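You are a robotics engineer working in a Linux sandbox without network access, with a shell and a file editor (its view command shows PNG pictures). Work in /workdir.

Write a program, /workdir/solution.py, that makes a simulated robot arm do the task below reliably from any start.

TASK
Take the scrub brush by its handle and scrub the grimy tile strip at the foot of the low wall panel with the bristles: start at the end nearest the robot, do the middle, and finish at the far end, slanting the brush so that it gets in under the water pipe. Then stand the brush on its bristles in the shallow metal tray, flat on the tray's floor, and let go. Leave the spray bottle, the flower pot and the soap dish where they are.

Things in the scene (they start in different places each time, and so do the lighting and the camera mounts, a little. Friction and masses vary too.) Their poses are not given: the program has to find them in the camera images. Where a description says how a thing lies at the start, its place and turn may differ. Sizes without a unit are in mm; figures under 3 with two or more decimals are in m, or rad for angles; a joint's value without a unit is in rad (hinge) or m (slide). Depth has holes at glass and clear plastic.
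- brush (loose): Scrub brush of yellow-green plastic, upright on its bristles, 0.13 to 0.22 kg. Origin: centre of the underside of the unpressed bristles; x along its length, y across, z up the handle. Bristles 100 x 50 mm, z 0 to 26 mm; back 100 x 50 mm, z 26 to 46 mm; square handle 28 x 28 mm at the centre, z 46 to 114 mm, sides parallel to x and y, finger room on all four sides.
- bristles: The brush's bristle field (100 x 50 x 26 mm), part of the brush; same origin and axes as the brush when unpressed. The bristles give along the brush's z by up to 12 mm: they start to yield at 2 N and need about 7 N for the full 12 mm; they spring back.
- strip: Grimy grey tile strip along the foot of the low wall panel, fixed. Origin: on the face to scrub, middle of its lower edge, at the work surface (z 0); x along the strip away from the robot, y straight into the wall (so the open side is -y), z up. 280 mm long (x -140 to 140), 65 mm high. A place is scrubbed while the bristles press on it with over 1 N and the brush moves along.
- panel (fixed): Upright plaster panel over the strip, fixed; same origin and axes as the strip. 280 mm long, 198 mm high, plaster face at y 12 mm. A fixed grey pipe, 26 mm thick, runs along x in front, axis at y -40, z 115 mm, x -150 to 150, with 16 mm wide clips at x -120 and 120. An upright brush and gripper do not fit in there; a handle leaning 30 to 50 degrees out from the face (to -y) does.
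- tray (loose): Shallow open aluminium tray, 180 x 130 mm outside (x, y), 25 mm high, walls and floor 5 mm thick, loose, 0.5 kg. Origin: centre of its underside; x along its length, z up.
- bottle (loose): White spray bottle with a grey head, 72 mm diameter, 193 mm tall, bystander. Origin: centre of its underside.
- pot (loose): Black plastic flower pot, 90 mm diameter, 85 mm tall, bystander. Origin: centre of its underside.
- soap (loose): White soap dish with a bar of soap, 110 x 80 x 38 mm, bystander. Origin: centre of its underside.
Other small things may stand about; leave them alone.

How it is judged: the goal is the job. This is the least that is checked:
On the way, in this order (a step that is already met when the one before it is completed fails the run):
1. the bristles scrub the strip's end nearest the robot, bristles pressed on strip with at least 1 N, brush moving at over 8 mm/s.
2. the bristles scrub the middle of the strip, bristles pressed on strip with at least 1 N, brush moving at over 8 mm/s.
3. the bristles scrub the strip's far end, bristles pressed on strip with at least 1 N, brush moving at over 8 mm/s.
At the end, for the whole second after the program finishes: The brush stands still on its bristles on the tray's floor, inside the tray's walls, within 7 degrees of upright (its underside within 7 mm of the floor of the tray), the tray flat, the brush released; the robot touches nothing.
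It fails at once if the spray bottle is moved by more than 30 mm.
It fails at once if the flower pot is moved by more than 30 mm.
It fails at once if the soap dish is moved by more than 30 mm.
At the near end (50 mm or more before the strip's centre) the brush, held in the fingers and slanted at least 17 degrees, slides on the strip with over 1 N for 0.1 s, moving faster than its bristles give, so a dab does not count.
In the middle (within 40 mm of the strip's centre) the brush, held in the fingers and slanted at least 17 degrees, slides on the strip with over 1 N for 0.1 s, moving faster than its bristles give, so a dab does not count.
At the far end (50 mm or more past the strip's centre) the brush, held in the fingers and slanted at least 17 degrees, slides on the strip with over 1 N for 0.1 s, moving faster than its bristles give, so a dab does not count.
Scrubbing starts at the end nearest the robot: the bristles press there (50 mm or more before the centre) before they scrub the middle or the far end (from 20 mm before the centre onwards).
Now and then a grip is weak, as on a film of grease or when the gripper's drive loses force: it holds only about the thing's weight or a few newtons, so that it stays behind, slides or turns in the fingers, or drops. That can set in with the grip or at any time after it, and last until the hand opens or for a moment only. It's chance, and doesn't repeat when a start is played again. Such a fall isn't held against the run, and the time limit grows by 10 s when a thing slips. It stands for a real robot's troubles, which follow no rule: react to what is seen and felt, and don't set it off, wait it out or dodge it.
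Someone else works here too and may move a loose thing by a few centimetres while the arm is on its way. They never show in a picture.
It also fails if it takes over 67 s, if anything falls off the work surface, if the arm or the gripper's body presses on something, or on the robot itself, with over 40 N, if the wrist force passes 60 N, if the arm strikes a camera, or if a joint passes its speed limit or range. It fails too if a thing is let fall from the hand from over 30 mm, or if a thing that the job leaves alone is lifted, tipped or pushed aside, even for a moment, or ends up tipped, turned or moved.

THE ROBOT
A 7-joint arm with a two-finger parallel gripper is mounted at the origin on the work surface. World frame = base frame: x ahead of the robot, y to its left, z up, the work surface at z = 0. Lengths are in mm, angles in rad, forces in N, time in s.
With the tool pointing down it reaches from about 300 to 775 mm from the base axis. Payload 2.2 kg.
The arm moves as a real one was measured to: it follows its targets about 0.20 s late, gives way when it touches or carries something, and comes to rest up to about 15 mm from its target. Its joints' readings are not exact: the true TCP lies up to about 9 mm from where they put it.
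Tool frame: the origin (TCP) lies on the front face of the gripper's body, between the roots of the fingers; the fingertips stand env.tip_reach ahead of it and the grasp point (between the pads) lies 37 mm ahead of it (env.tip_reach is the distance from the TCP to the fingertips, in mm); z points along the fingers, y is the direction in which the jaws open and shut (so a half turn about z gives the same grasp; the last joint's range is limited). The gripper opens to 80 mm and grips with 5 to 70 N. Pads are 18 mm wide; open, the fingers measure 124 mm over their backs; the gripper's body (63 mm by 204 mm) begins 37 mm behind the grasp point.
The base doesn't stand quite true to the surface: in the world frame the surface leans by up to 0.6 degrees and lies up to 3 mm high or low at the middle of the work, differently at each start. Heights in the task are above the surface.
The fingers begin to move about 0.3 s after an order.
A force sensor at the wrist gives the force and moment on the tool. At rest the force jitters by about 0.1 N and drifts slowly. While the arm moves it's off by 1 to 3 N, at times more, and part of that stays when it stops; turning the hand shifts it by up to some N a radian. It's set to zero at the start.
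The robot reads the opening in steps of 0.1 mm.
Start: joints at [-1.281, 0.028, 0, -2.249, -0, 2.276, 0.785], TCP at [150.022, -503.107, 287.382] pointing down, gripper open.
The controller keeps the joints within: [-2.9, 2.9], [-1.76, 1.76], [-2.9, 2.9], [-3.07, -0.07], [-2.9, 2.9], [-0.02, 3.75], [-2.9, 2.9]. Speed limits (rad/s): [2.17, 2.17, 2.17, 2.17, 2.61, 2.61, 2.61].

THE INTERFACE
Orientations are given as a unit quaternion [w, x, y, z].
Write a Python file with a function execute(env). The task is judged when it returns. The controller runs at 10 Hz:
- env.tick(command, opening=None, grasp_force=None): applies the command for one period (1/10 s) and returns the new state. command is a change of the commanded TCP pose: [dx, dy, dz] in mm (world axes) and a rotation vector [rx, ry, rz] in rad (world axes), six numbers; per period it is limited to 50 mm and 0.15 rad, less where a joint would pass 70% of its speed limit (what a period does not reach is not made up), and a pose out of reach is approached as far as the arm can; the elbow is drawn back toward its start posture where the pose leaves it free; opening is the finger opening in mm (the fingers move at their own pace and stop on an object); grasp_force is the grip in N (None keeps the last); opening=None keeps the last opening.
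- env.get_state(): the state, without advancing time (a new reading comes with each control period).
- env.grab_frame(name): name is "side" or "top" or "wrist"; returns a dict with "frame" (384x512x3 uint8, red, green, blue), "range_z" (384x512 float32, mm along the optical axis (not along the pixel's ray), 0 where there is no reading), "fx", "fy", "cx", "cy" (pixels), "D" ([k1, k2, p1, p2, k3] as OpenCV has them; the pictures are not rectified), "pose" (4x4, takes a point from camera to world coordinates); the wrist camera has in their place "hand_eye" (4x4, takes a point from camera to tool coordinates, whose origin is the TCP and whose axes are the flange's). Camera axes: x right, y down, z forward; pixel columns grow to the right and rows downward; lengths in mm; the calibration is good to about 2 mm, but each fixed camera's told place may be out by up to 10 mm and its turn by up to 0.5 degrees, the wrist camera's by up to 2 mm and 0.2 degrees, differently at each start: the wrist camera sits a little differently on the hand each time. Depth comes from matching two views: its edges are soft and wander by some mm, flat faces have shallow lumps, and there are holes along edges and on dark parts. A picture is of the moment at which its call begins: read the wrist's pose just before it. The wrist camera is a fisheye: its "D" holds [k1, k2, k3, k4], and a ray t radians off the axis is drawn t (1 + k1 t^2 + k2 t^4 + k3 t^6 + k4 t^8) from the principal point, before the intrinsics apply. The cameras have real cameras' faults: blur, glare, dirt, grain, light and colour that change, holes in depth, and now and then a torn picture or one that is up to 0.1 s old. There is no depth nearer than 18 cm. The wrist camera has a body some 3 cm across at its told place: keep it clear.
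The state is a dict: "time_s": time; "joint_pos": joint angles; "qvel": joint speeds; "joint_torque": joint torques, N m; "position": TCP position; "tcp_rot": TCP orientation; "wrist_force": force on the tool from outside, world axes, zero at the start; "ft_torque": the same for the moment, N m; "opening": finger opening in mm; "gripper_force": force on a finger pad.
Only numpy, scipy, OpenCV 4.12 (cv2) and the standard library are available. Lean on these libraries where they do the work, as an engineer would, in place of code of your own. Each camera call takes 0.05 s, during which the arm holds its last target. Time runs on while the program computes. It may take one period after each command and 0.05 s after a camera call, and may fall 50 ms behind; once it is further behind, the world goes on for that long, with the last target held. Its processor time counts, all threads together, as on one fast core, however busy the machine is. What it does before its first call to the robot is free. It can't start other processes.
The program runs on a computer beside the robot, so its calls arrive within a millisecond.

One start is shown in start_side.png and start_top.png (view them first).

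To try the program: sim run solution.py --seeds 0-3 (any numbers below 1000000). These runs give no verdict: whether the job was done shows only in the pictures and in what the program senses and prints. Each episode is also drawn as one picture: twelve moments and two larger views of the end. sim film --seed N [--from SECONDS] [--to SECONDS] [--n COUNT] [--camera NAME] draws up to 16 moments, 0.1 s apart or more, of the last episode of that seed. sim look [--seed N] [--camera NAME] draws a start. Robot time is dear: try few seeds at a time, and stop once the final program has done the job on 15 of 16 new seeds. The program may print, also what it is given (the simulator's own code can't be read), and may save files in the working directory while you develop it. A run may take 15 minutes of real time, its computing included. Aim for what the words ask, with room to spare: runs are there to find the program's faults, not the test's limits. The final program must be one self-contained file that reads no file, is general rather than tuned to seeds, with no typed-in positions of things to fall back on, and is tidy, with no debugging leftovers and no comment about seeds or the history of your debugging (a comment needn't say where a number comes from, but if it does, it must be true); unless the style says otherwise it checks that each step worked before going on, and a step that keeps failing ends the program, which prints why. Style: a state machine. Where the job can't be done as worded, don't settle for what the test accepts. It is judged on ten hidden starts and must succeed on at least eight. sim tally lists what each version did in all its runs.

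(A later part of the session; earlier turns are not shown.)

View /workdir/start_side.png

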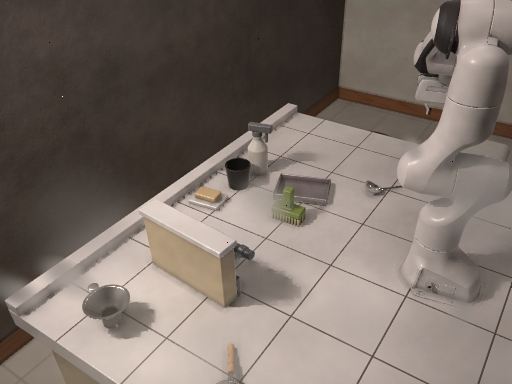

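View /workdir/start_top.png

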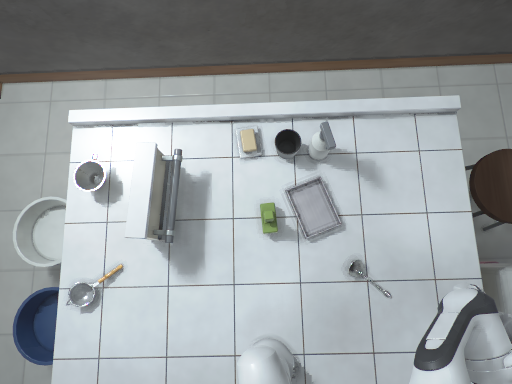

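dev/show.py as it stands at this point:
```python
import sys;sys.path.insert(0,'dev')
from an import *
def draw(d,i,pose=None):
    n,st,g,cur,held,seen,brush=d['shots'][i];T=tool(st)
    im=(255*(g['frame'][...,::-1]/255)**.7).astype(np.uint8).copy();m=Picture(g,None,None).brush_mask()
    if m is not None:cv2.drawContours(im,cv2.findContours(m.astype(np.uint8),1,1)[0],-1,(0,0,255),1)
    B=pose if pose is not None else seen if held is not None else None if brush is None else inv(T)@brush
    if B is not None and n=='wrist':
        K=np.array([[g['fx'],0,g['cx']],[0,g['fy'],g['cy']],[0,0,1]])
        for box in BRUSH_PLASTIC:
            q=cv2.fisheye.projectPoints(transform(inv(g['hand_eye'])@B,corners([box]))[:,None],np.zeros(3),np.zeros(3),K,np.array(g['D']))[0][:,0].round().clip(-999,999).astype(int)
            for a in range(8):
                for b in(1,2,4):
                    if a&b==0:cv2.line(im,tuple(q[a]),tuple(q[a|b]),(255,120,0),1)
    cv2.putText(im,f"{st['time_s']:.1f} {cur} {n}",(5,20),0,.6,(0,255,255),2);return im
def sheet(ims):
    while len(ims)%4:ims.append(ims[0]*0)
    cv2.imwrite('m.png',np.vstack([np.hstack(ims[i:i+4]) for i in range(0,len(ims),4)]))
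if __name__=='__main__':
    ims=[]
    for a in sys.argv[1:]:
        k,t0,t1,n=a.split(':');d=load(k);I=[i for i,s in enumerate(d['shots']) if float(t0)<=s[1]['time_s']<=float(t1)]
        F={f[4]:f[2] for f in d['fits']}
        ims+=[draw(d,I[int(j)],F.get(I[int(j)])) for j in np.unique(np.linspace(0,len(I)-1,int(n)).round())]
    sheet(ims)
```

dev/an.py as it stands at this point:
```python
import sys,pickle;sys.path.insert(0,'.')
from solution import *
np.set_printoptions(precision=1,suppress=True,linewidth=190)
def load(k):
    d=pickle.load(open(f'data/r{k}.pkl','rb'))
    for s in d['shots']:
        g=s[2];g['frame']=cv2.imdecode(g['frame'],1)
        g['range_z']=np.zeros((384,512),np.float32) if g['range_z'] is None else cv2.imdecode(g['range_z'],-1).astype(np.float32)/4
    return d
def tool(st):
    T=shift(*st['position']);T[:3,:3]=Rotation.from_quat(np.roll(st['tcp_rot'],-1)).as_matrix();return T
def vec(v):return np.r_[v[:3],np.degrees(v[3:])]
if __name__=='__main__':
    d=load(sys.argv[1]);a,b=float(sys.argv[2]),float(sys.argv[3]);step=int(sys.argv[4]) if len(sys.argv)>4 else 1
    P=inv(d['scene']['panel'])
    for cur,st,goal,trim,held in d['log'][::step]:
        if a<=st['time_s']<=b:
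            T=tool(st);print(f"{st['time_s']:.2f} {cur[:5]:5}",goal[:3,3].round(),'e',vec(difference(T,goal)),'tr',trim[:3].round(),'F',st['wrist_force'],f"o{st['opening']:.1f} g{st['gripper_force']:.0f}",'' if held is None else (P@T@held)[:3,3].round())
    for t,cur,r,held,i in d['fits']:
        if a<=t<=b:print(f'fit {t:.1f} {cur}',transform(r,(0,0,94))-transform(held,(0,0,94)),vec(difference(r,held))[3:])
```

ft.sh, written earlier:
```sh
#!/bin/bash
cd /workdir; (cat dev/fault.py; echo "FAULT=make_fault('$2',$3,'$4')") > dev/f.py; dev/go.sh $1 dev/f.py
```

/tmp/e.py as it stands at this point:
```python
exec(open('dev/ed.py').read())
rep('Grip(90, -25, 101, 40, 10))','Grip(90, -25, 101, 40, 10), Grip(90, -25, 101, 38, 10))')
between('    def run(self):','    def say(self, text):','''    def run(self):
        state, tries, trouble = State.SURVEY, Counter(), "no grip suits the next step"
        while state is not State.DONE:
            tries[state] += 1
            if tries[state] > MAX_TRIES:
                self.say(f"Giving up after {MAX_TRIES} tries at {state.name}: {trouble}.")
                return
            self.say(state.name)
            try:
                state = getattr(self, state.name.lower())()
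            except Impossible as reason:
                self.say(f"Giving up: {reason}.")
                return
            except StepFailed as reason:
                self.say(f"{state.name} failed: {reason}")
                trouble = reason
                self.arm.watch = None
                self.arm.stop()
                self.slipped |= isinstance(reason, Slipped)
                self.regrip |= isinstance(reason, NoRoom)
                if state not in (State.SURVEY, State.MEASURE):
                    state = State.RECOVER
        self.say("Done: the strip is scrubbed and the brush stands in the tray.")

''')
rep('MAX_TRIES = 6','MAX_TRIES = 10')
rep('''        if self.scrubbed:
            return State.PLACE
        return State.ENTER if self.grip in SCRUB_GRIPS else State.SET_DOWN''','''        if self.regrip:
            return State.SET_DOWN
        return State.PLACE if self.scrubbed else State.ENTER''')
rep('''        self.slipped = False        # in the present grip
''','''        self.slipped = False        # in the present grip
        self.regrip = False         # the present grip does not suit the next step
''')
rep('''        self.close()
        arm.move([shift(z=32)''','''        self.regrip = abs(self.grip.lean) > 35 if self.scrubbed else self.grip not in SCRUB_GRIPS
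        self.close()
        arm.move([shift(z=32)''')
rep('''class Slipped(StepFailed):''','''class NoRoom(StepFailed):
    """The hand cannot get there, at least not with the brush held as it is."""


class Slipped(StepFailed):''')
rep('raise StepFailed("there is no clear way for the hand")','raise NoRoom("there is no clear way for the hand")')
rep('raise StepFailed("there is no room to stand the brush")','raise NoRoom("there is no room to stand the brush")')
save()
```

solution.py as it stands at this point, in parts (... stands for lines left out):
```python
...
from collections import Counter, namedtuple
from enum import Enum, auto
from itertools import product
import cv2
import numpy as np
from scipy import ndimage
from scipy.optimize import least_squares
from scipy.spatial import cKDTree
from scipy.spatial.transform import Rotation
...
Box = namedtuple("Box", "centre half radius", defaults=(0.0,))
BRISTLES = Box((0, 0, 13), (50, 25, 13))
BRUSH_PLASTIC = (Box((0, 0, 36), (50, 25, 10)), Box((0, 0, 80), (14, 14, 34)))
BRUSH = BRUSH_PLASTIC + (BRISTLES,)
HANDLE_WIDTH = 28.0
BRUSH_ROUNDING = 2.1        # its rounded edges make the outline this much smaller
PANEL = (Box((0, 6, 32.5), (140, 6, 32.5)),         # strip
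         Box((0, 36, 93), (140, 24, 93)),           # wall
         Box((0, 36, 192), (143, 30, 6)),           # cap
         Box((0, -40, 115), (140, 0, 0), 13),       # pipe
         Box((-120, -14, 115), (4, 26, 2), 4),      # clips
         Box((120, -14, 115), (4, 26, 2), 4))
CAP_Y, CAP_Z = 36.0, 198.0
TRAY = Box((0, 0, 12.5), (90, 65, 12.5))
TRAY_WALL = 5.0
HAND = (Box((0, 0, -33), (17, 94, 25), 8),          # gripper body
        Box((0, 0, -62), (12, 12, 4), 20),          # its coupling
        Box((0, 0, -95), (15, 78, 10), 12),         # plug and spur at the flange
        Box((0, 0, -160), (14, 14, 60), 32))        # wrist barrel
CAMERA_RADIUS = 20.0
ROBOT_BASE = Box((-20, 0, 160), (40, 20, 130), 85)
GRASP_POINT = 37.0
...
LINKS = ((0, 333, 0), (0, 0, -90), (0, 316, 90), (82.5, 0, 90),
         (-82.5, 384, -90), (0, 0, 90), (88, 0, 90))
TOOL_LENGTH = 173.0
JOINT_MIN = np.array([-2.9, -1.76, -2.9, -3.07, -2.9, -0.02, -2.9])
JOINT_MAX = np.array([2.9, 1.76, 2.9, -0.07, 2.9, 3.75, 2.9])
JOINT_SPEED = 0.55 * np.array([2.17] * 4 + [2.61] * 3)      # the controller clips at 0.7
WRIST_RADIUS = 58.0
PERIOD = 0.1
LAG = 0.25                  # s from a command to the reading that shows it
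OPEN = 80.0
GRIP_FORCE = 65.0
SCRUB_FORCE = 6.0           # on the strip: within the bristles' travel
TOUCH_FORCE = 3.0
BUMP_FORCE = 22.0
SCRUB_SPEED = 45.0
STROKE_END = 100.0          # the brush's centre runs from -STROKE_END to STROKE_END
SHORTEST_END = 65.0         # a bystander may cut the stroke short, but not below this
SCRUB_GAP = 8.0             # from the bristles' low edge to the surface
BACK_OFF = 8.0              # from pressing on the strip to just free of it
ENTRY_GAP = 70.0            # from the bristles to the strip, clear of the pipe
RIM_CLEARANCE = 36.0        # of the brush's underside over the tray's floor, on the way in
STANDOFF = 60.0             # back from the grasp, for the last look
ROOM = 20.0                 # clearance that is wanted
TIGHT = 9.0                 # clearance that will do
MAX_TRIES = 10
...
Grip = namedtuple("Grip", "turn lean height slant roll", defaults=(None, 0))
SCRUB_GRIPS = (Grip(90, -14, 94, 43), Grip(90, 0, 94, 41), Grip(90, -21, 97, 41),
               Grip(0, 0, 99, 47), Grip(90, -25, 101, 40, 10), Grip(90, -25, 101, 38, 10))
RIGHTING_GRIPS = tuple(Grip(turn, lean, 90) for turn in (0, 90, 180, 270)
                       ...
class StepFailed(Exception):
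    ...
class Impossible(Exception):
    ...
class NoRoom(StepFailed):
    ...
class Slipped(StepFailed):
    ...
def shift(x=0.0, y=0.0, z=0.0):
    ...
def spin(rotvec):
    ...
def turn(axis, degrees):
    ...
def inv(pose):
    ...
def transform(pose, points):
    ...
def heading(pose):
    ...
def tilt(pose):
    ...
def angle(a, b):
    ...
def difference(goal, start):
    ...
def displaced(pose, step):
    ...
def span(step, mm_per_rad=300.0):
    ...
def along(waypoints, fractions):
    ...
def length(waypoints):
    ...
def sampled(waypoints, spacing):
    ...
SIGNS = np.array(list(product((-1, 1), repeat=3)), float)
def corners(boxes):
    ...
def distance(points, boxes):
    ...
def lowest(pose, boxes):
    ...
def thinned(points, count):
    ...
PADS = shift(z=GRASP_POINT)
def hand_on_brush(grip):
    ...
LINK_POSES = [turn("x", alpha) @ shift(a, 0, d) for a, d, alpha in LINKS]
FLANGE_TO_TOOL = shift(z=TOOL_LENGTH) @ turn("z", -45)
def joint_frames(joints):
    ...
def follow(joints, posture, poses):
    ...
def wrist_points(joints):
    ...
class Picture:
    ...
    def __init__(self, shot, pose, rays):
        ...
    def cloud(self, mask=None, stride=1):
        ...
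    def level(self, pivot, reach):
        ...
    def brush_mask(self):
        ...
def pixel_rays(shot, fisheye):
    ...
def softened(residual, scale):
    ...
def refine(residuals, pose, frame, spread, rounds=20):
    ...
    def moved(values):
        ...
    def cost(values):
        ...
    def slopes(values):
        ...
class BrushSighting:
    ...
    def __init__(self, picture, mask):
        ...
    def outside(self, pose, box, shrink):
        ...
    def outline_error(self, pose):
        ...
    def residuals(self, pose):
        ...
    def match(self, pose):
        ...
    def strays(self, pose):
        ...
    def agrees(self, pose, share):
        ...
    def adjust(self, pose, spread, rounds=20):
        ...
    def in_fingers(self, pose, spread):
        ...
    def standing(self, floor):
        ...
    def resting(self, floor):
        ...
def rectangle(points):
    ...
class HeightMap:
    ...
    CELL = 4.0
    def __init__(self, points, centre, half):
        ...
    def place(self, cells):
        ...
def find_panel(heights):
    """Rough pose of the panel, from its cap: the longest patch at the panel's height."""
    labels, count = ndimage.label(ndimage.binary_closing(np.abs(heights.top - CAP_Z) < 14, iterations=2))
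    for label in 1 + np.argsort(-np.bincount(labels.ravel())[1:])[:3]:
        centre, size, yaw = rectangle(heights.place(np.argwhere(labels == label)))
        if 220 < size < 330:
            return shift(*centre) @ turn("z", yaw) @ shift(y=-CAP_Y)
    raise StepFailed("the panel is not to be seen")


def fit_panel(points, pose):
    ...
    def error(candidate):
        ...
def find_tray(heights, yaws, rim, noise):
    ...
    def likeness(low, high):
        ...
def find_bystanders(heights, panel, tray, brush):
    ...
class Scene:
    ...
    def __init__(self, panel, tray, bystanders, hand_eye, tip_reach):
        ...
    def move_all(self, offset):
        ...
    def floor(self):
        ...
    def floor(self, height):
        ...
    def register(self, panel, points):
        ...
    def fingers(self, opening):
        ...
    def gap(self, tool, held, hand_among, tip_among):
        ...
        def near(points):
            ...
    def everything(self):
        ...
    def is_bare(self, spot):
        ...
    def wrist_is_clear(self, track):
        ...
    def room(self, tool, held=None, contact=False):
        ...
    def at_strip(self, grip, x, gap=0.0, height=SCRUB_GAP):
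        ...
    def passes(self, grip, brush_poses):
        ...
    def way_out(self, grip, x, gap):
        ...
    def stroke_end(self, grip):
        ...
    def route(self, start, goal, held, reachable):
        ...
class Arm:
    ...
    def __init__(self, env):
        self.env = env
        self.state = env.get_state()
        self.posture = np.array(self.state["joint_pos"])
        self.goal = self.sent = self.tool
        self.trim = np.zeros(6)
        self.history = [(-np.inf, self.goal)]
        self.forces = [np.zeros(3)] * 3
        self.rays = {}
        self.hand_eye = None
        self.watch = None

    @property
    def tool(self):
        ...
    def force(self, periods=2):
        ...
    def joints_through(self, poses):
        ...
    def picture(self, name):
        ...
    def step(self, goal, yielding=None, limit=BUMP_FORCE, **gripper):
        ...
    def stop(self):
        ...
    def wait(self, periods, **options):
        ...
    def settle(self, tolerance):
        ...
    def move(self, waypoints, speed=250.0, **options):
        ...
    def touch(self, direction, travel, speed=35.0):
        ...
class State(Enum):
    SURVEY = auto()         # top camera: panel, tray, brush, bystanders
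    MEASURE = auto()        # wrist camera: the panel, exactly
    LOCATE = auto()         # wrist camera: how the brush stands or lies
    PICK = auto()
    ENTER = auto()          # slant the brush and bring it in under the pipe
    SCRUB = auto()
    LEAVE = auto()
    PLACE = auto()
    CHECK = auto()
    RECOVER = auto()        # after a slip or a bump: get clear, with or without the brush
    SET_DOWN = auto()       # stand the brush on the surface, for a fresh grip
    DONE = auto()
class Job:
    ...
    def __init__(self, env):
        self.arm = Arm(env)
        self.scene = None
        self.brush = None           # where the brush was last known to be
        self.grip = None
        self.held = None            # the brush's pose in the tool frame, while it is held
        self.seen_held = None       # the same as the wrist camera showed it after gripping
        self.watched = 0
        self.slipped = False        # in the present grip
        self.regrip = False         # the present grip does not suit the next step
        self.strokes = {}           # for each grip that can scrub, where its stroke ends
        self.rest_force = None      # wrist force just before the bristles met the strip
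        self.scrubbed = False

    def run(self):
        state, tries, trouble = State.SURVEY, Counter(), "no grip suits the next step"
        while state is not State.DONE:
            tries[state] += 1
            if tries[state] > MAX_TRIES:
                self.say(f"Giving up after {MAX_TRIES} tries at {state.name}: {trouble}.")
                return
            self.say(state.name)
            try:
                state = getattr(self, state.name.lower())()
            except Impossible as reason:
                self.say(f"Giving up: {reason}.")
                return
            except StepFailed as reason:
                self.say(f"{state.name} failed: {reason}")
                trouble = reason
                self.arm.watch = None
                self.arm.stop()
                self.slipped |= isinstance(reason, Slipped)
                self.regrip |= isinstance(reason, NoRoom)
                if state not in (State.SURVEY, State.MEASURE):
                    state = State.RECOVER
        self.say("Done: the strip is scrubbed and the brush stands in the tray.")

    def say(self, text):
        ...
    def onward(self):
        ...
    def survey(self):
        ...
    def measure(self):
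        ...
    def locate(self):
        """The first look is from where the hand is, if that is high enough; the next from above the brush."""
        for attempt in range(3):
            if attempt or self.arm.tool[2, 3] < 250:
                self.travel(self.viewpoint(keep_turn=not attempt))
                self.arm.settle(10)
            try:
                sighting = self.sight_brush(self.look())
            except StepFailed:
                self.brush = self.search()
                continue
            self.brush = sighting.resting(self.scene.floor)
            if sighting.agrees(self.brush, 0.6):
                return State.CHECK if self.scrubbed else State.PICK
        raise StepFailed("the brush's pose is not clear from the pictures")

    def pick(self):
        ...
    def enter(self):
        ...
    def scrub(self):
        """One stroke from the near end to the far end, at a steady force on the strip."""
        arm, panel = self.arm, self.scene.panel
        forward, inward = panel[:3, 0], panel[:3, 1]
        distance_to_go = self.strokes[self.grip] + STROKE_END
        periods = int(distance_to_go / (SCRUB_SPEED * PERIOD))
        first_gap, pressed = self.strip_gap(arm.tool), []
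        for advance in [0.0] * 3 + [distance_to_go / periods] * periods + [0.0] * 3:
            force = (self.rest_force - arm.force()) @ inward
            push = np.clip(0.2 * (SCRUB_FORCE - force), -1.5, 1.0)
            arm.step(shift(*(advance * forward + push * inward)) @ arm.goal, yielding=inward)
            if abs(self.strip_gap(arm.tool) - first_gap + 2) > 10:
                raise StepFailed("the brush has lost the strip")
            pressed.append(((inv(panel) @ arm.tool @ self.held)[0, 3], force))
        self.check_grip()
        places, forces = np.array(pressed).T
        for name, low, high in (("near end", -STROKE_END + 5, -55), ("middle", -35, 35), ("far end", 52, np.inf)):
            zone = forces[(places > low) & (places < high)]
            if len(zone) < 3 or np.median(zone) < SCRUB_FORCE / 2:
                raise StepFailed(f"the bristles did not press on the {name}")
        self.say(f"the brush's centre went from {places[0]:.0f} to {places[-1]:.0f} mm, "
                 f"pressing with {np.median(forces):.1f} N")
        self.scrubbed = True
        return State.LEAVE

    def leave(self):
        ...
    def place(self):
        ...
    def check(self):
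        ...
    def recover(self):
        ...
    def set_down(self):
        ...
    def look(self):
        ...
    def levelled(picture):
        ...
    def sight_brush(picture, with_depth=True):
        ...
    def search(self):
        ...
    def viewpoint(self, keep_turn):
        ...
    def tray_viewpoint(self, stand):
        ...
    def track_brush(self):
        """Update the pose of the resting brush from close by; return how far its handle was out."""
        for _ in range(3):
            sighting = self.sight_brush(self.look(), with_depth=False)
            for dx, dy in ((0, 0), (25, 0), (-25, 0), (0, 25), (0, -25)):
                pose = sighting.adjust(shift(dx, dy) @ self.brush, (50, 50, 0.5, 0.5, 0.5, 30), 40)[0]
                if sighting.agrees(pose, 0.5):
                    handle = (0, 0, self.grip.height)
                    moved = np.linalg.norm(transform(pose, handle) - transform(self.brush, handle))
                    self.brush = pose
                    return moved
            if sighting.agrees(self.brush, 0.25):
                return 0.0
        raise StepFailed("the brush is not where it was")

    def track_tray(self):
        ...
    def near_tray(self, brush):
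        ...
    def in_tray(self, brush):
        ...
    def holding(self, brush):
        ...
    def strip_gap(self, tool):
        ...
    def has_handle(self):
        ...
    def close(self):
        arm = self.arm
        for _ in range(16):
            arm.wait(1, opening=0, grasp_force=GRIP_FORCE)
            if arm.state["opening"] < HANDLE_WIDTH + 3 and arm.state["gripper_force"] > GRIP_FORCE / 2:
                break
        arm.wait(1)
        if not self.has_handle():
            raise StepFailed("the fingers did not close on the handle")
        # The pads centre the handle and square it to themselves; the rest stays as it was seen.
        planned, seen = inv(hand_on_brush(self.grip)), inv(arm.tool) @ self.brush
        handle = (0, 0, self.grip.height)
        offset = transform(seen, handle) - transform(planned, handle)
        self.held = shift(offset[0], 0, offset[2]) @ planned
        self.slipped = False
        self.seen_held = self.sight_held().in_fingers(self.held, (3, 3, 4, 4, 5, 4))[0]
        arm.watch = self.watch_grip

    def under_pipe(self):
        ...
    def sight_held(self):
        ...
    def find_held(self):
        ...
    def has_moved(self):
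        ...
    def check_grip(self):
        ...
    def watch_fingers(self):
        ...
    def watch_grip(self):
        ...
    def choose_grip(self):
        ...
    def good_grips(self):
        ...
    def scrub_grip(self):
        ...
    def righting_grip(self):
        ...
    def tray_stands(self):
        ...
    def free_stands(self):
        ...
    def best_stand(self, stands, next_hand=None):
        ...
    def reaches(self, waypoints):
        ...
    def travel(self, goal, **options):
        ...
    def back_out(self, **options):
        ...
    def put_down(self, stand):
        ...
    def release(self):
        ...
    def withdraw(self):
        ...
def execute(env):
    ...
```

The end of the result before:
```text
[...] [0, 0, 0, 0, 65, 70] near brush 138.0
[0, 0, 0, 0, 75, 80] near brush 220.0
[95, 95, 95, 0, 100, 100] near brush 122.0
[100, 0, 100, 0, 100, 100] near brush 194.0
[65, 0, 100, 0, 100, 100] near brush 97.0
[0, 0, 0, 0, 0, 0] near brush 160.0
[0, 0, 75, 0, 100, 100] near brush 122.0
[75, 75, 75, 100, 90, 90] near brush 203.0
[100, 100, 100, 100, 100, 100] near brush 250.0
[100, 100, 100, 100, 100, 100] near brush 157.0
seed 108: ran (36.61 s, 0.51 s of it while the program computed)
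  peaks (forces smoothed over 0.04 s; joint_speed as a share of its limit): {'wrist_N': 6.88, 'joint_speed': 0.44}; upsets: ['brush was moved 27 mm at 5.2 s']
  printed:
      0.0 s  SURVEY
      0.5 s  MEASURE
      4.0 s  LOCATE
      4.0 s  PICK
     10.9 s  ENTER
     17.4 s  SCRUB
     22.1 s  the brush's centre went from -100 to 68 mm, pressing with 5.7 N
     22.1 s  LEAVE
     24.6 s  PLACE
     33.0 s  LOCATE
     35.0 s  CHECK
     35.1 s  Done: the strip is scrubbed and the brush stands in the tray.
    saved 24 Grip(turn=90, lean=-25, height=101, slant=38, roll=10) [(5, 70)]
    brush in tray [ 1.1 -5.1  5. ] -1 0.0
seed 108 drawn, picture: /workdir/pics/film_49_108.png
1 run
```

```bash
cd /workdir && export OMP_NUM_THREADS=1 OPENBLAS_NUM_THREADS=1; python dev/show.py 24:14.5:24:12; python dev/an.py 24 15.8 23.5 3 | cut -c1-170; sim tally | tail -3
```

View /workdir/m.png

```text
15.90 enter [518. 109. 144.] e [ 0.2 -5.9  0.2  0.  -0.4 -0.2] tr [ 5. -1.  6.] F [-0.  -0.6 -2.4] o27.6 g65 [-98. -39.  31.]
16.20 enter [518. 109. 144.] e [ 0.3 -1.9  0.6 -0.1 -0.4 -0.2] tr [4. 1. 5.] F [ 0.3 -0.5 -1.9] o27.6 g65 [-99. -35.  31.]
16.55 enter [518. 116. 144.] e [-0.5 -3.   1.1 -0.1 -0.2 -0.1] tr [4. 1. 5.] F [-0.1 -0.6 -1.7] o27.6 g65 [-100.  -28.   32.]
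16.90 enter [518. 124. 144.] e [-1.1 -2.1  2.3 -0.  -0.1  0. ] tr [5. 1. 4.] F [-0.5  0.1 -1.8] o27.6 g65 [-101.  -20.   33.]
17.20 enter [519. 131. 144.] e [-1.2 -5.3  2.1 -0.1 -0.   0. ] tr [5. 1. 3.] F [-0.1 -2.4 -2.1] o27.6 g65 [-101.  -16.   33.]
17.55 scrub [519. 139. 144.] e [ -0.9 -11.    0.5  -0.3   0.1  -0. ] tr [6. 1. 2.] F [-0.1 -4.6 -1.2] o27.6 g65 [-100.  -14.   31.]
17.85 scrub [519. 140. 144.] e [ -0.5 -11.9  -0.4  -0.3   0.2  -0.1] tr [6. 1. 2.] F [-0.6 -4.5 -0.9] o27.6 g65 [-100.  -14.   30.]
18.20 scrub [533. 141. 144.] e [ -7.9 -12.8  -1.2  -0.3   0.1   0.1] tr [5. 1. 2.] F [-1.9 -4.9 -2.3] o27.6 g65 [-94. -14.  29.]
18.55 scrub [547. 141. 144.] e [ -6.2 -13.9  -0.7  -0.1   0.1   0.2] tr [6. 1. 3.] F [-1.1 -5.8 -2.2] o27.6 g65 [-78. -14.  30.]
18.85 scrub [561. 141. 144.] e [ -8.3 -14.3  -0.7  -0.1   0.1   0.2] tr [6. 1. 3.] F [-1.2 -5.9 -2.6] o27.6 g65 [-67. -14.  30.]
19.20 scrub [574. 141. 144.] e [ -7.4 -14.9  -0.4  -0.    0.    0.1] tr [6. 1. 3.] F [-2.2 -6.4 -2.1] o27.6 g65 [-52. -13.  30.]
19.50 scrub [588. 140. 144.] e [ -8.6 -15.2  -0.2  -0.    0.1   0.1] tr [6. 1. 3.] F [-1.5 -5.5 -2.6] o27.6 g65 [-39. -14.  30.]
19.85 scrub [602. 140. 144.] e [ -8.2 -15.6  -0.4   0.    0.1   0.1] tr [6. 1. 3.] F [-2.  -6.4 -1.9] o27.6 g65 [-25. -13.  30.]
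20.20 scrub [616. 139. 144.] e [ -6.5 -15.8  -0.1   0.    0.    0.1] tr [6. 1. 4.] F [-1.5 -6.5 -2.2] o27.6 g65 [-10. -14.  31.]
20.50 scrub [630. 139. 144.] e [ -8.4 -15.8  -0.2   0.    0.1   0.1] tr [6. 1. 4.] F [-1.4 -6.4 -2.1] o27.6 g65 [  2. -14.  31.]
20.85 scrub [643. 138. 144.] e [ -7.4 -16.   -0.2   0.    0.1   0.1] tr [6. 1. 4.] F [-1.6 -6.5 -2. ] o27.6 g65 [ 17. -14.  31.]
21.15 scrub [657. 138. 144.] e [ -8.6 -16.2  -0.1   0.    0.1   0.1] tr [6. 1. 4.] F [-2.  -7.  -2.1] o27.6 g65 [ 30. -14.  31.]
21.50 scrub [671. 137. 144.] e [ -8.  -16.2  -0.2   0.    0.1   0.1] tr [6. 1. 4.] F [-1.1 -7.  -2.4] o27.6 g65 [ 44. -14.  31.]
21.85 scrub [685. 136. 144.] e [ -6.5 -16.4  -0.    0.    0.1   0. ] tr [7. 1. 4.] F [-2.  -7.2 -2.2] o27.6 g65 [ 59. -14.  31.]
22.15 scrub [689. 136. 144.] e [ -2.9 -16.1  -0.9   0.1  -0.    0. ] tr [7. 1. 4.] F [-1.7 -6.4 -1.9] o27.6 g65 [ 68. -14.  30.]
22.55 leave [683. 117. 143.] e [ 4.6 -2.4 -1.2 -0.1 -0.  -0.4] tr [6. 2. 4.] F [ 0.  -0.3 -2.1] o27.6 g65 [ 70. -19.  29.]
22.85 leave [678. 112. 145.] e [ 9.8  2.9 -2.8  0.   0.  -0.3] tr [4. 4. 5.] F [ 0.3 -0.9 -2.1] o27.6 g65 [ 70. -19.  29.]
23.20 leave [663. 112. 145.] e [16.2  3.  -5.9  0.1  0.6 -0.3] tr [1. 3. 6.] F [ 1.4 -0.8 -1.6] o27.6 g65 [ 60. -19.  26.]
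version 19, dev/logged.py: 1 runs, on seeds 108; peak wrist force 1 N, highest fall 0 mm, largest shift of a thing to be left alone 0 mm
version 20, dev/logged.py: 1 runs, on seeds 108; peak wrist force 7 N, highest fall 0 mm, largest shift of a thing to be left alone 0 mm
The program as it stands hasn't run.
```

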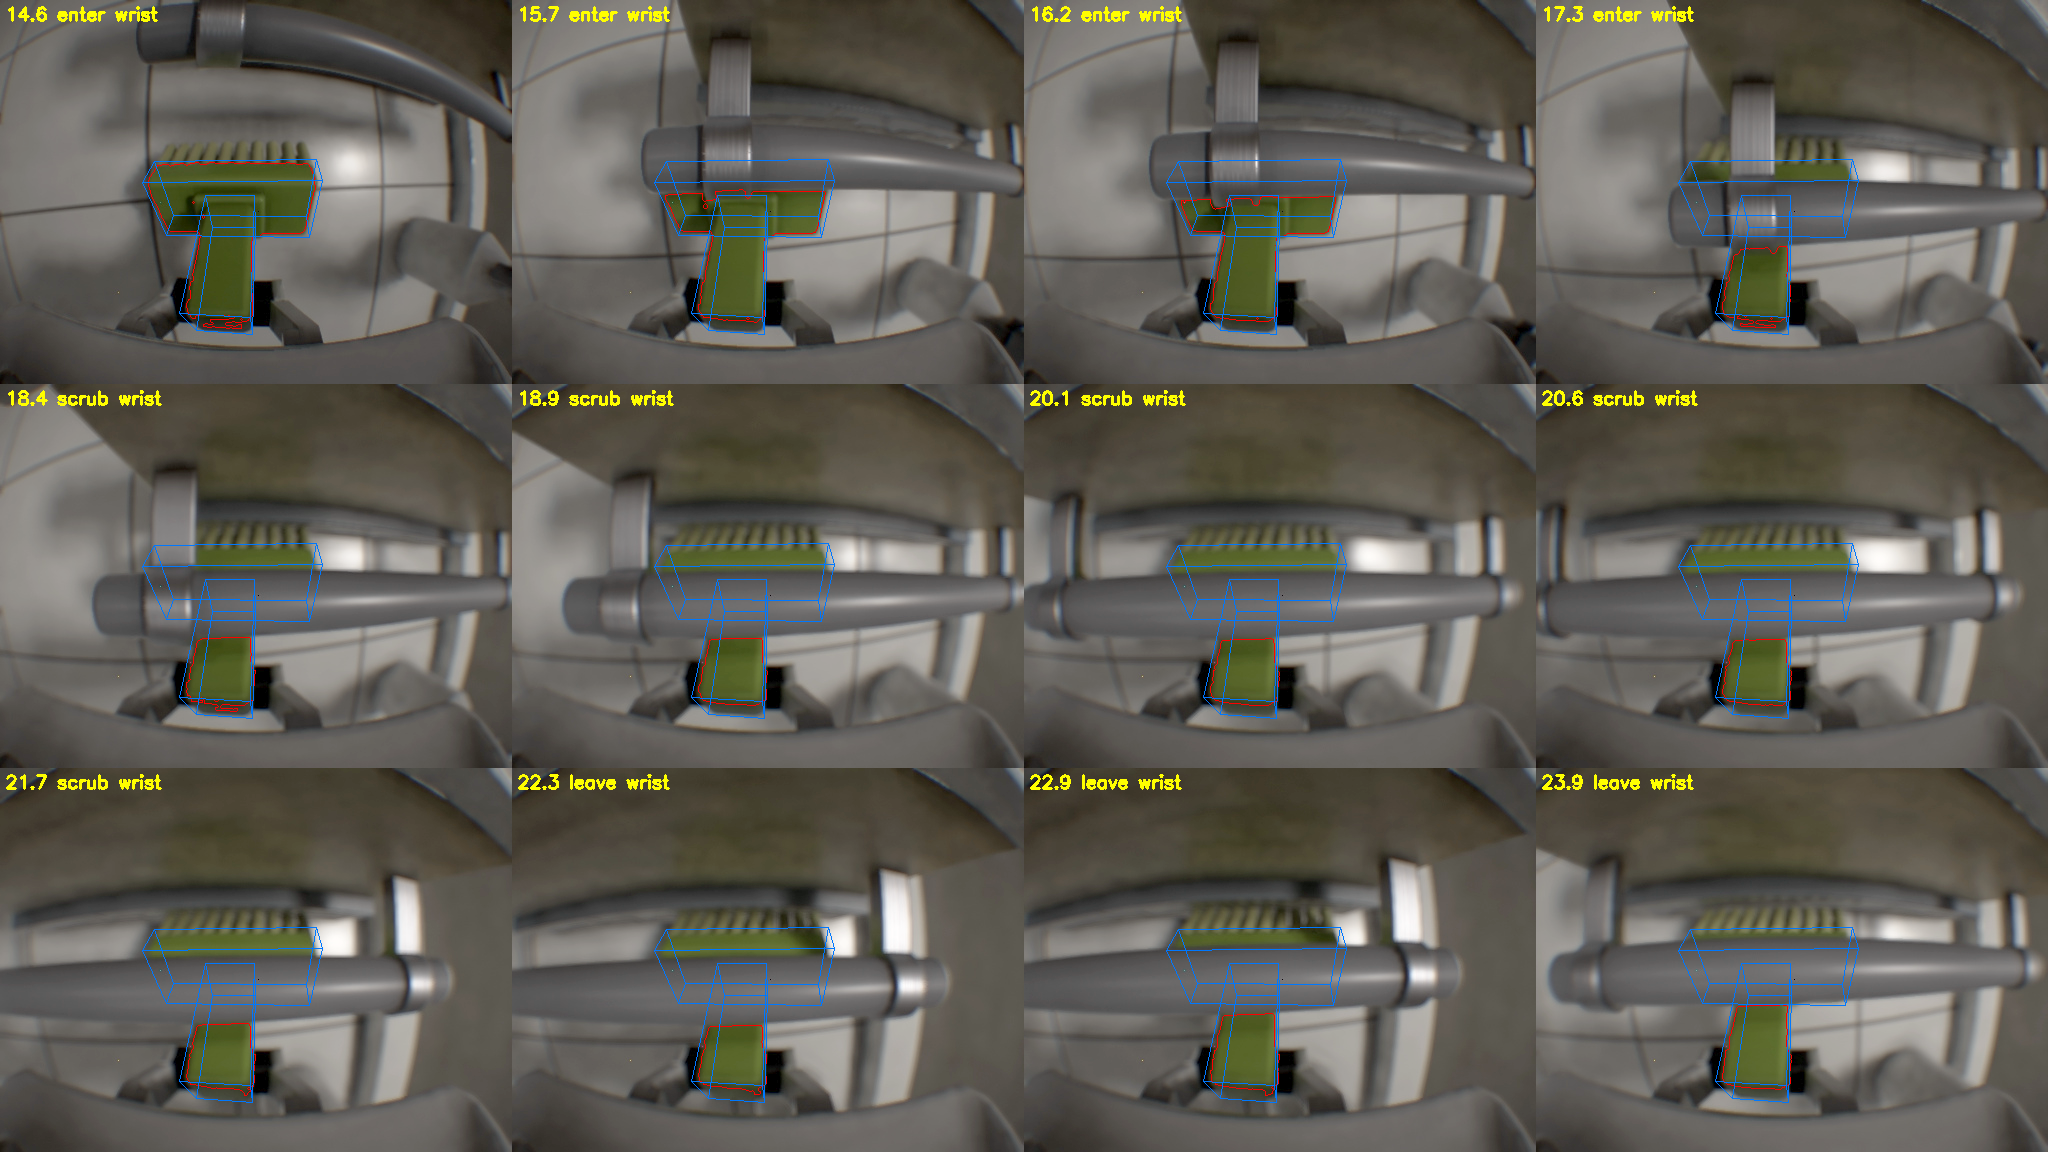

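```bash
cd /workdir && cat > /tmp/e.py <<'E'
exec(open('dev/ed.py').read())
rep('''tries at {state.name}: {trouble}.")
''','''tries at {state.name}: {trouble}.")
                self.arm.wait(1, limit=np.inf)
''')
save()
E
python /tmp/e.py; dev/ft.sh 35 place 9 drop 2>&1 | tail -45; dev/ft.sh 36 leave 6 weak 2>&1 | tail -45
```

```text
seed 35: ran (56.8 s, 1.7 s of it while the program computed)
  peaks (forces smoothed over 0.04 s; joint_speed as a share of its limit): {'wrist_N': 6.86, 'joint_speed': 0.52}; upsets: ['brush was moved 22 mm at 2.3 s']
  printed:
      0.0 s  SURVEY
      0.8 s  MEASURE
      4.2 s  LOCATE
      4.4 s  PICK
     10.8 s  ENTER
     17.4 s  SCRUB
     22.9 s  the brush's centre went from -101 to 99 mm, pressing with 5.7 N
     22.9 s  LEAVE
     25.7 s  PLACE
       FAULT drop 26.8
     27.8 s  PLACE failed: the brush has slid or turned in the fingers
     27.8 s  RECOVER
     28.2 s  SET_DOWN
     28.6 s  SET_DOWN failed: the brush has left the fingers
     28.6 s  RECOVER
     29.7 s  LOCATE
     29.7 s  CHECK
     29.7 s  PICK
     35.5 s  SET_DOWN
     41.8 s  PICK
     47.4 s  PLACE
     54.3 s  LOCATE
     55.2 s  CHECK
     55.3 s  Done: the strip is scrubbed and the brush stands in the tray.
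    saved 25 Grip(turn=90, lean=0, height=90, slant=None, roll=0) [(2, 100), (4, 100), (5, 100)]
    brush in tray [-3.8  1.8  4.7] 0 0.0
seed 35 drawn, picture: /workdir/pics/film_50_35.png
1 run
seed 36: ran (43.76 s, 1.11 s of it while the program computed)
  peaks (forces smoothed over 0.04 s; joint_speed as a share of its limit): {'wrist_N': 7.01, 'joint_speed': 0.44}
  printed:
      0.0 s  SURVEY
      0.6 s  MEASURE
      3.6 s  LOCATE
      3.9 s  PICK
      9.9 s  ENTER
     16.4 s  SCRUB
     21.9 s  the brush's centre went from -99 to 98 mm, pressing with 6.0 N
     21.9 s  LEAVE
       FAULT weak 22.6
     23.6 s  PLACE
     24.1 s  PLACE failed: the brush has slid or turned in the fingers
     24.1 s  RECOVER
     24.3 s  SET_DOWN
     28.6 s  PICK
     32.6 s  PLACE
     41.2 s  LOCATE
     42.1 s  CHECK
     42.2 s  Done: the strip is scrubbed and the brush stands in the tray.
    saved 26 Grip(turn=90, lean=0, height=90, slant=None, roll=0) [(0, 100), (1, 100), (2, 100), (3, 100), (4, 100), (5, 100)]
    brush in tray [ 4.5 -1.4  5. ] 0 0.0
seed 36 drawn, picture: /workdir/pics/film_51_36.png
1 run
```

```bash
cd /workdir && cat > /tmp/e.py <<'E'
exec(open('dev/ed.py').read())
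rep('''        self.scrubbed = True
''','''        missed = STRIP_HALF - places[-1] - BRISTLES.half[0]
        if missed > 0:
            self.say(f"something stands in the way: the strip's last {missed:.0f} mm are not scrubbed")
        self.scrubbed = True
''')
rep('''CAP_Y, CAP_Z = 36.0, 198.0
''','''STRIP_HALF = 140.0
CAP_Y, CAP_Z = 36.0, 198.0
''')
rep('''self.say("Done: the strip is scrubbed and the brush stands in the tray.")''','''self.say("Done: the brush stands in the tray.")''')
rep('labels, count = ndimage.label(ndimage.binary_closing(np.abs','labels, _ = ndimage.label(ndimage.binary_closing(np.abs')
rep('''        self.brush = sighting.resting(self.scene.floor)''','''        self.brush = sighting.resting(self.scene.floor)''')
rep('''self.grip.height)
        offset''','''self.grip.height)
        offset''')
rep('''        self.watched = 0
''','''        self.watched = 0            # periods for which the grip has been watched
''')
rep('''        self.watch = None

    @property
    def tool''','''        self.watch = None           # called after each period; may raise StepFailed

    @property
    def tool''')
rep('''        return np.linalg.norm(self.bystanders[:, :2]''','''        return np.linalg.norm(self.bystanders[:, :2]''') if False else None
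save()
E
python /tmp/e.py; python - <<'E'
import ast,re
src=open('/workdir/solution.py').read();t=ast.parse(src)
names=set()
for n in ast.walk(t):
    if isinstance(n,(ast.FunctionDef,ast.ClassDef)):names.add(n.name)
    if isinstance(n,ast.Name) and isinstance(n.ctx,ast.Store):names.add(n.id)
    if isinstance(n,ast.Attribute) and isinstance(n.ctx,ast.Store):names.add(n.attr)
    if isinstance(n,ast.arg):names.add(n.arg)
    if isinstance(n,ast.alias):names.add(n.asname or n.name)
print([n for n in names if len(re.findall(r'\b'+n+r'\b',src))<2])
for f in ast.walk(t):
    if isinstance(f,ast.FunctionDef):
        st={n.id for n in ast.walk(f) if isinstance(n,ast.Name) and isinstance(n.ctx,ast.Store)}|{a.arg for a in f.args.args}
        ld={n.id for n in ast.walk(f) if isinstance(n,ast.Name) and isinstance(n.ctx,ast.Load)}
        if st-ld-{'_','self'}:print(f.name,st-ld-{'_','self'})
print(max(map(len,src.splitlines())),len(src.splitlines()))
E
grep -n "#" solution.py | grep -iv "^[0-9]*:\s*# --" | cut -c1-150; sim run solution.py --seeds 5000-5003 2>&1 | tail -80
```

```text
['survey', 'measure', 'execute', 'pick', 'set_down', 'enter', 'recover', 'locate', 'check']
120 1292
20:# Shapes, each in its owner's frame: a box whose edges are rounded outward by a radius.
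27:BRUSH_ROUNDING = 2.1        # its rounded edges make the outline this much smaller
28:PANEL = (Box((0, 6, 32.5), (140, 6, 32.5)),         # strip
29:         Box((0, 36, 93), (140, 24, 93)),           # wall
30:         Box((0, 36, 192), (143, 30, 6)),           # cap
31:         Box((0, -40, 115), (140, 0, 0), 13),       # pipe
32:         Box((-120, -14, 115), (4, 26, 2), 4),      # clips
38:HAND = (Box((0, 0, -33), (17, 94, 25), 8),          # gripper body
39:        Box((0, 0, -62), (12, 12, 4), 20),          # its coupling
40:        Box((0, 0, -95), (15, 78, 10), 12),         # plug and spur at the flange
41:        Box((0, 0, -160), (14, 14, 60), 32))        # wrist barrel
46:# Arm: modified Denavit-Hartenberg rows (a, d, alpha), flange to TCP, joint ranges.
52:JOINT_SPEED = 0.55 * np.array([2.17] * 4 + [2.61] * 3)      # the controller clips at 0.7
56:LAG = 0.25                  # s from a command to the reading that shows it
59:SCRUB_FORCE = 6.0           # on the strip: within the bristles' travel
63:STROKE_END = 100.0          # the brush's centre runs from -STROKE_END to STROKE_END
64:SHORTEST_END = 65.0         # a bystander may cut the stroke short, but not below this
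65:SCRUB_GAP = 8.0             # from the bristles' low edge to the surface
66:BACK_OFF = 8.0              # from pressing on the strip to just free of it
67:ENTRY_GAP = 70.0            # from the bristles to the strip, clear of the pipe
68:RIM_CLEARANCE = 36.0        # of the brush's underside over the tray's floor, on the way in
69:STANDOFF = 60.0             # back from the grasp, for the last look
70:ROOM = 20.0                 # clearance that is wanted
71:TIGHT = 9.0                 # clearance that will do
74:# turn: of the hand about the handle (0: jaws across the brush, 90: along it); lean: of the hand
75:# about its jaws' axis; height: of the pads on the brush. At the strip the brush slants out from
76:# the face, and may roll about the face's normal to lift the hand's far end past a bystander.
293:        hue = (green - red) / np.maximum(chroma, 1)         # 0 for yellow, 1 for green
296:        strength *= hue > 0.6 * np.median(hue[blurred >= 0.7 * blurred.max()])      # the bristles are yellower
672:        self.watch = None           # called after each period; may raise StepFailed
762:    SURVEY = auto()         # top camera: panel, tray, brush, bystanders
763:    MEASURE = auto()        # wrist camera: the panel, exactly
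764:    LOCATE = auto()         # wrist camera: how the brush stands or lies
766:    ENTER = auto()          # slant the brush and bring it in under the pipe
771:    RECOVER = auto()        # after a slip or a bump: get clear, with or without the brush
772:    SET_DOWN = auto()       # stand the brush on the surface, for a fresh grip
782:        self.brush = None           # where the brush was last known to be
784:        self.held = None            # the brush's pose in the tool frame, while it is held
785:        self.seen_held = None       # the same as the wrist camera showed it after gripping
786:        self.watched = 0            # periods for which the grip has been watched
787:        self.slipped = False        # in the present grip
788:        self.regrip = False         # the present grip does not suit the next step
789:        self.strokes = {}           # for each grip that can scrub, where its stroke ends
790:        self.rest_force = None      # wrist force just before the bristles met the strip
1104:        # The pads centre the handle and square it to themselves; the rest stays as it was seen.
1143:        if self.under_pipe():       # the pipe hides too much of the brush for a fit
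seed 5000: ran (33.62 s, 0.62 s of it while the program computed)
  peaks (forces smoothed over 0.04 s; joint_speed as a share of its limit): {'wrist_N': 7.13, 'joint_speed': 0.46}; upsets: ['brush was moved 32 mm at 2.7 s']
  printed:
      0.0 s  SURVEY
      0.7 s  MEASURE
      4.0 s  LOCATE
      4.2 s  PICK
      9.7 s  ENTER
     16.4 s  SCRUB
     21.9 s  the brush's centre went from -99 to 98 mm, pressing with 6.1 N
     21.9 s  LEAVE
     23.7 s  PLACE
     30.9 s  LOCATE
     32.2 s  CHECK
     32.3 s  Done: the brush stands in the tray.
seed 5001: ran (34.81 s, 0.66 s of it while the program computed)
  peaks (forces smoothed over 0.04 s; joint_speed as a share of its limit): {'wrist_N': 6.55, 'joint_speed': 0.38}
  printed:
      0.0 s  SURVEY
      0.7 s  MEASURE
      4.2 s  LOCATE
      4.4 s  PICK
      9.9 s  ENTER
     16.2 s  SCRUB
     21.7 s  the brush's centre went from -99 to 98 mm, pressing with 5.7 N
     21.7 s  LEAVE
     23.5 s  PLACE
     32.2 s  LOCATE
     33.4 s  CHECK
     33.5 s  Done: the brush stands in the tray.
seed 5002: ran (45.44 s, 0.64 s of it while the program computed)
  peaks (forces smoothed over 0.04 s; joint_speed as a share of its limit): {'wrist_N': 7.14, 'joint_speed': 0.45}; upsets: ['brush was moved 31 mm at 5.1 s']
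  printed:
      0.0 s  SURVEY
      0.6 s  MEASURE
      3.9 s  LOCATE
      4.1 s  PICK
     10.6 s  ENTER
     12.0 s  ENTER failed: the brush has slid or turned in the fingers
     12.0 s  RECOVER
     12.2 s  SET_DOWN
     15.9 s  PICK
     21.0 s  ENTER
     28.0 s  SCRUB
     33.2 s  the brush's centre went from -100 to 83 mm, pressing with 6.3 N
     33.2 s  something stands in the way: the strip's last 7 mm are not scrubbed
     33.2 s  LEAVE
     35.0 s  PLACE
     42.8 s  LOCATE
     44.0 s  CHECK
     44.1 s  Done: the brush stands in the tray.
seed 5003: ran (37.16 s, 0.76 s of it while the program computed)
  peaks (forces smoothed over 0.04 s; joint_speed as a share of its limit): {'wrist_N': 7.3, 'joint_speed': 0.5}; upsets: ['brush was moved 25 mm at 5.8 s']
  printed:
      0.0 s  SURVEY
      0.7 s  MEASURE
      4.0 s  LOCATE
      4.2 s  PICK
     11.5 s  ENTER
     18.6 s  SCRUB
     24.1 s  the brush's centre went from -100 to 98 mm, pressing with 6.2 N
     24.1 s  LEAVE
     25.9 s  PLACE
     34.6 s  LOCATE
     35.8 s  CHECK
     35.8 s  Done: the brush stands in the tray.
seed 5000 drawn, picture: /workdir/pics/film_55_5000.png
seed 5001 drawn, picture: /workdir/pics/film_55_5001.png
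seed 5002 drawn, picture: /workdir/pics/film_55_5002.png
seed 5003 drawn, picture: /workdir/pics/film_55_5003.png
4 run
```

View /workdir/pics/film_55_5002.png

```bash
cd /workdir && cat > dev/ends.py <<'E'
import sys,cv2,glob,numpy as np
ims=[]
for s in sys.argv[1:]:
    im=cv2.imread(sorted(glob.glob(f'pics/film_*_{s}.png'),key=lambda p:int(p.split('_')[1]))[-1])[675:].copy();cv2.putText(im,s,(500,40),0,1,(0,255,255),2);ims.append(im)
while len(ims)%2:ims.append(ims[0]*0)
cv2.imwrite('m.png',cv2.resize(np.vstack([np.hstack(ims[i:i+2]) for i in range(0,len(ims),2)]),None,fx=.83,fy=.83,interpolation=cv2.INTER_AREA))
E
python dev/ends.py 5000 5001 5002 5003; sim tally | tail -3
```

View /workdir/m.png

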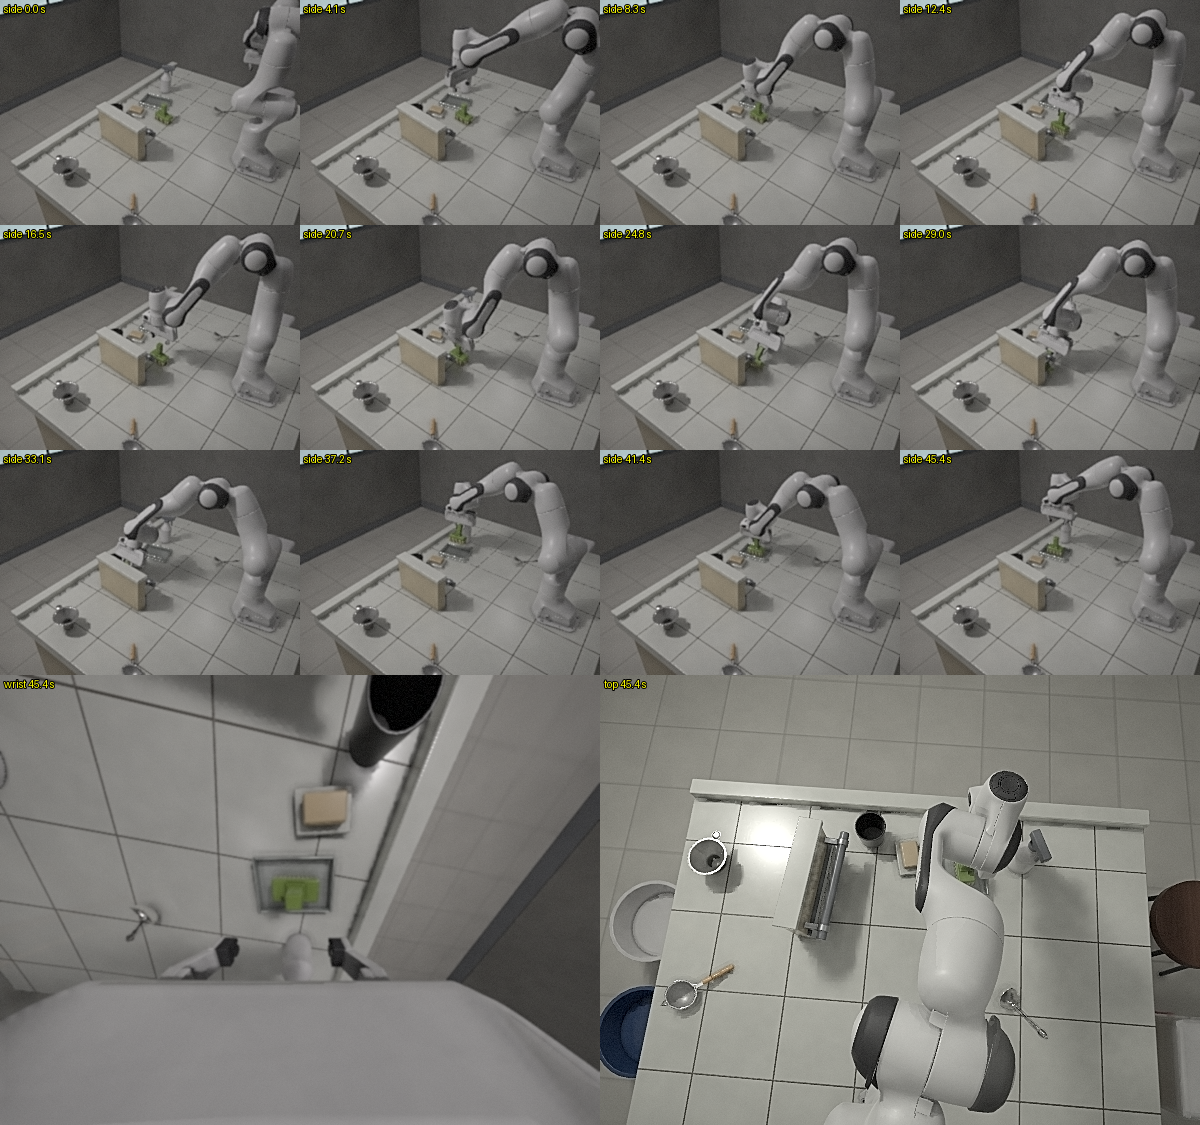

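```text
version 21, dev/logged.py: 1 runs, on seeds 35; peak wrist force 7 N, highest fall 56 mm, largest shift of a thing to be left alone 0 mm
version 22, dev/logged.py: 1 runs, on seeds 36; peak wrist force 7 N, highest fall 0 mm, largest shift of a thing to be left alone 0 mm
version 23, solution.py as it stands: 4 runs, on seeds 5000-5003; peak wrist force 7 N, highest fall 0 mm, largest shift of a thing to be left alone 0 mm
```

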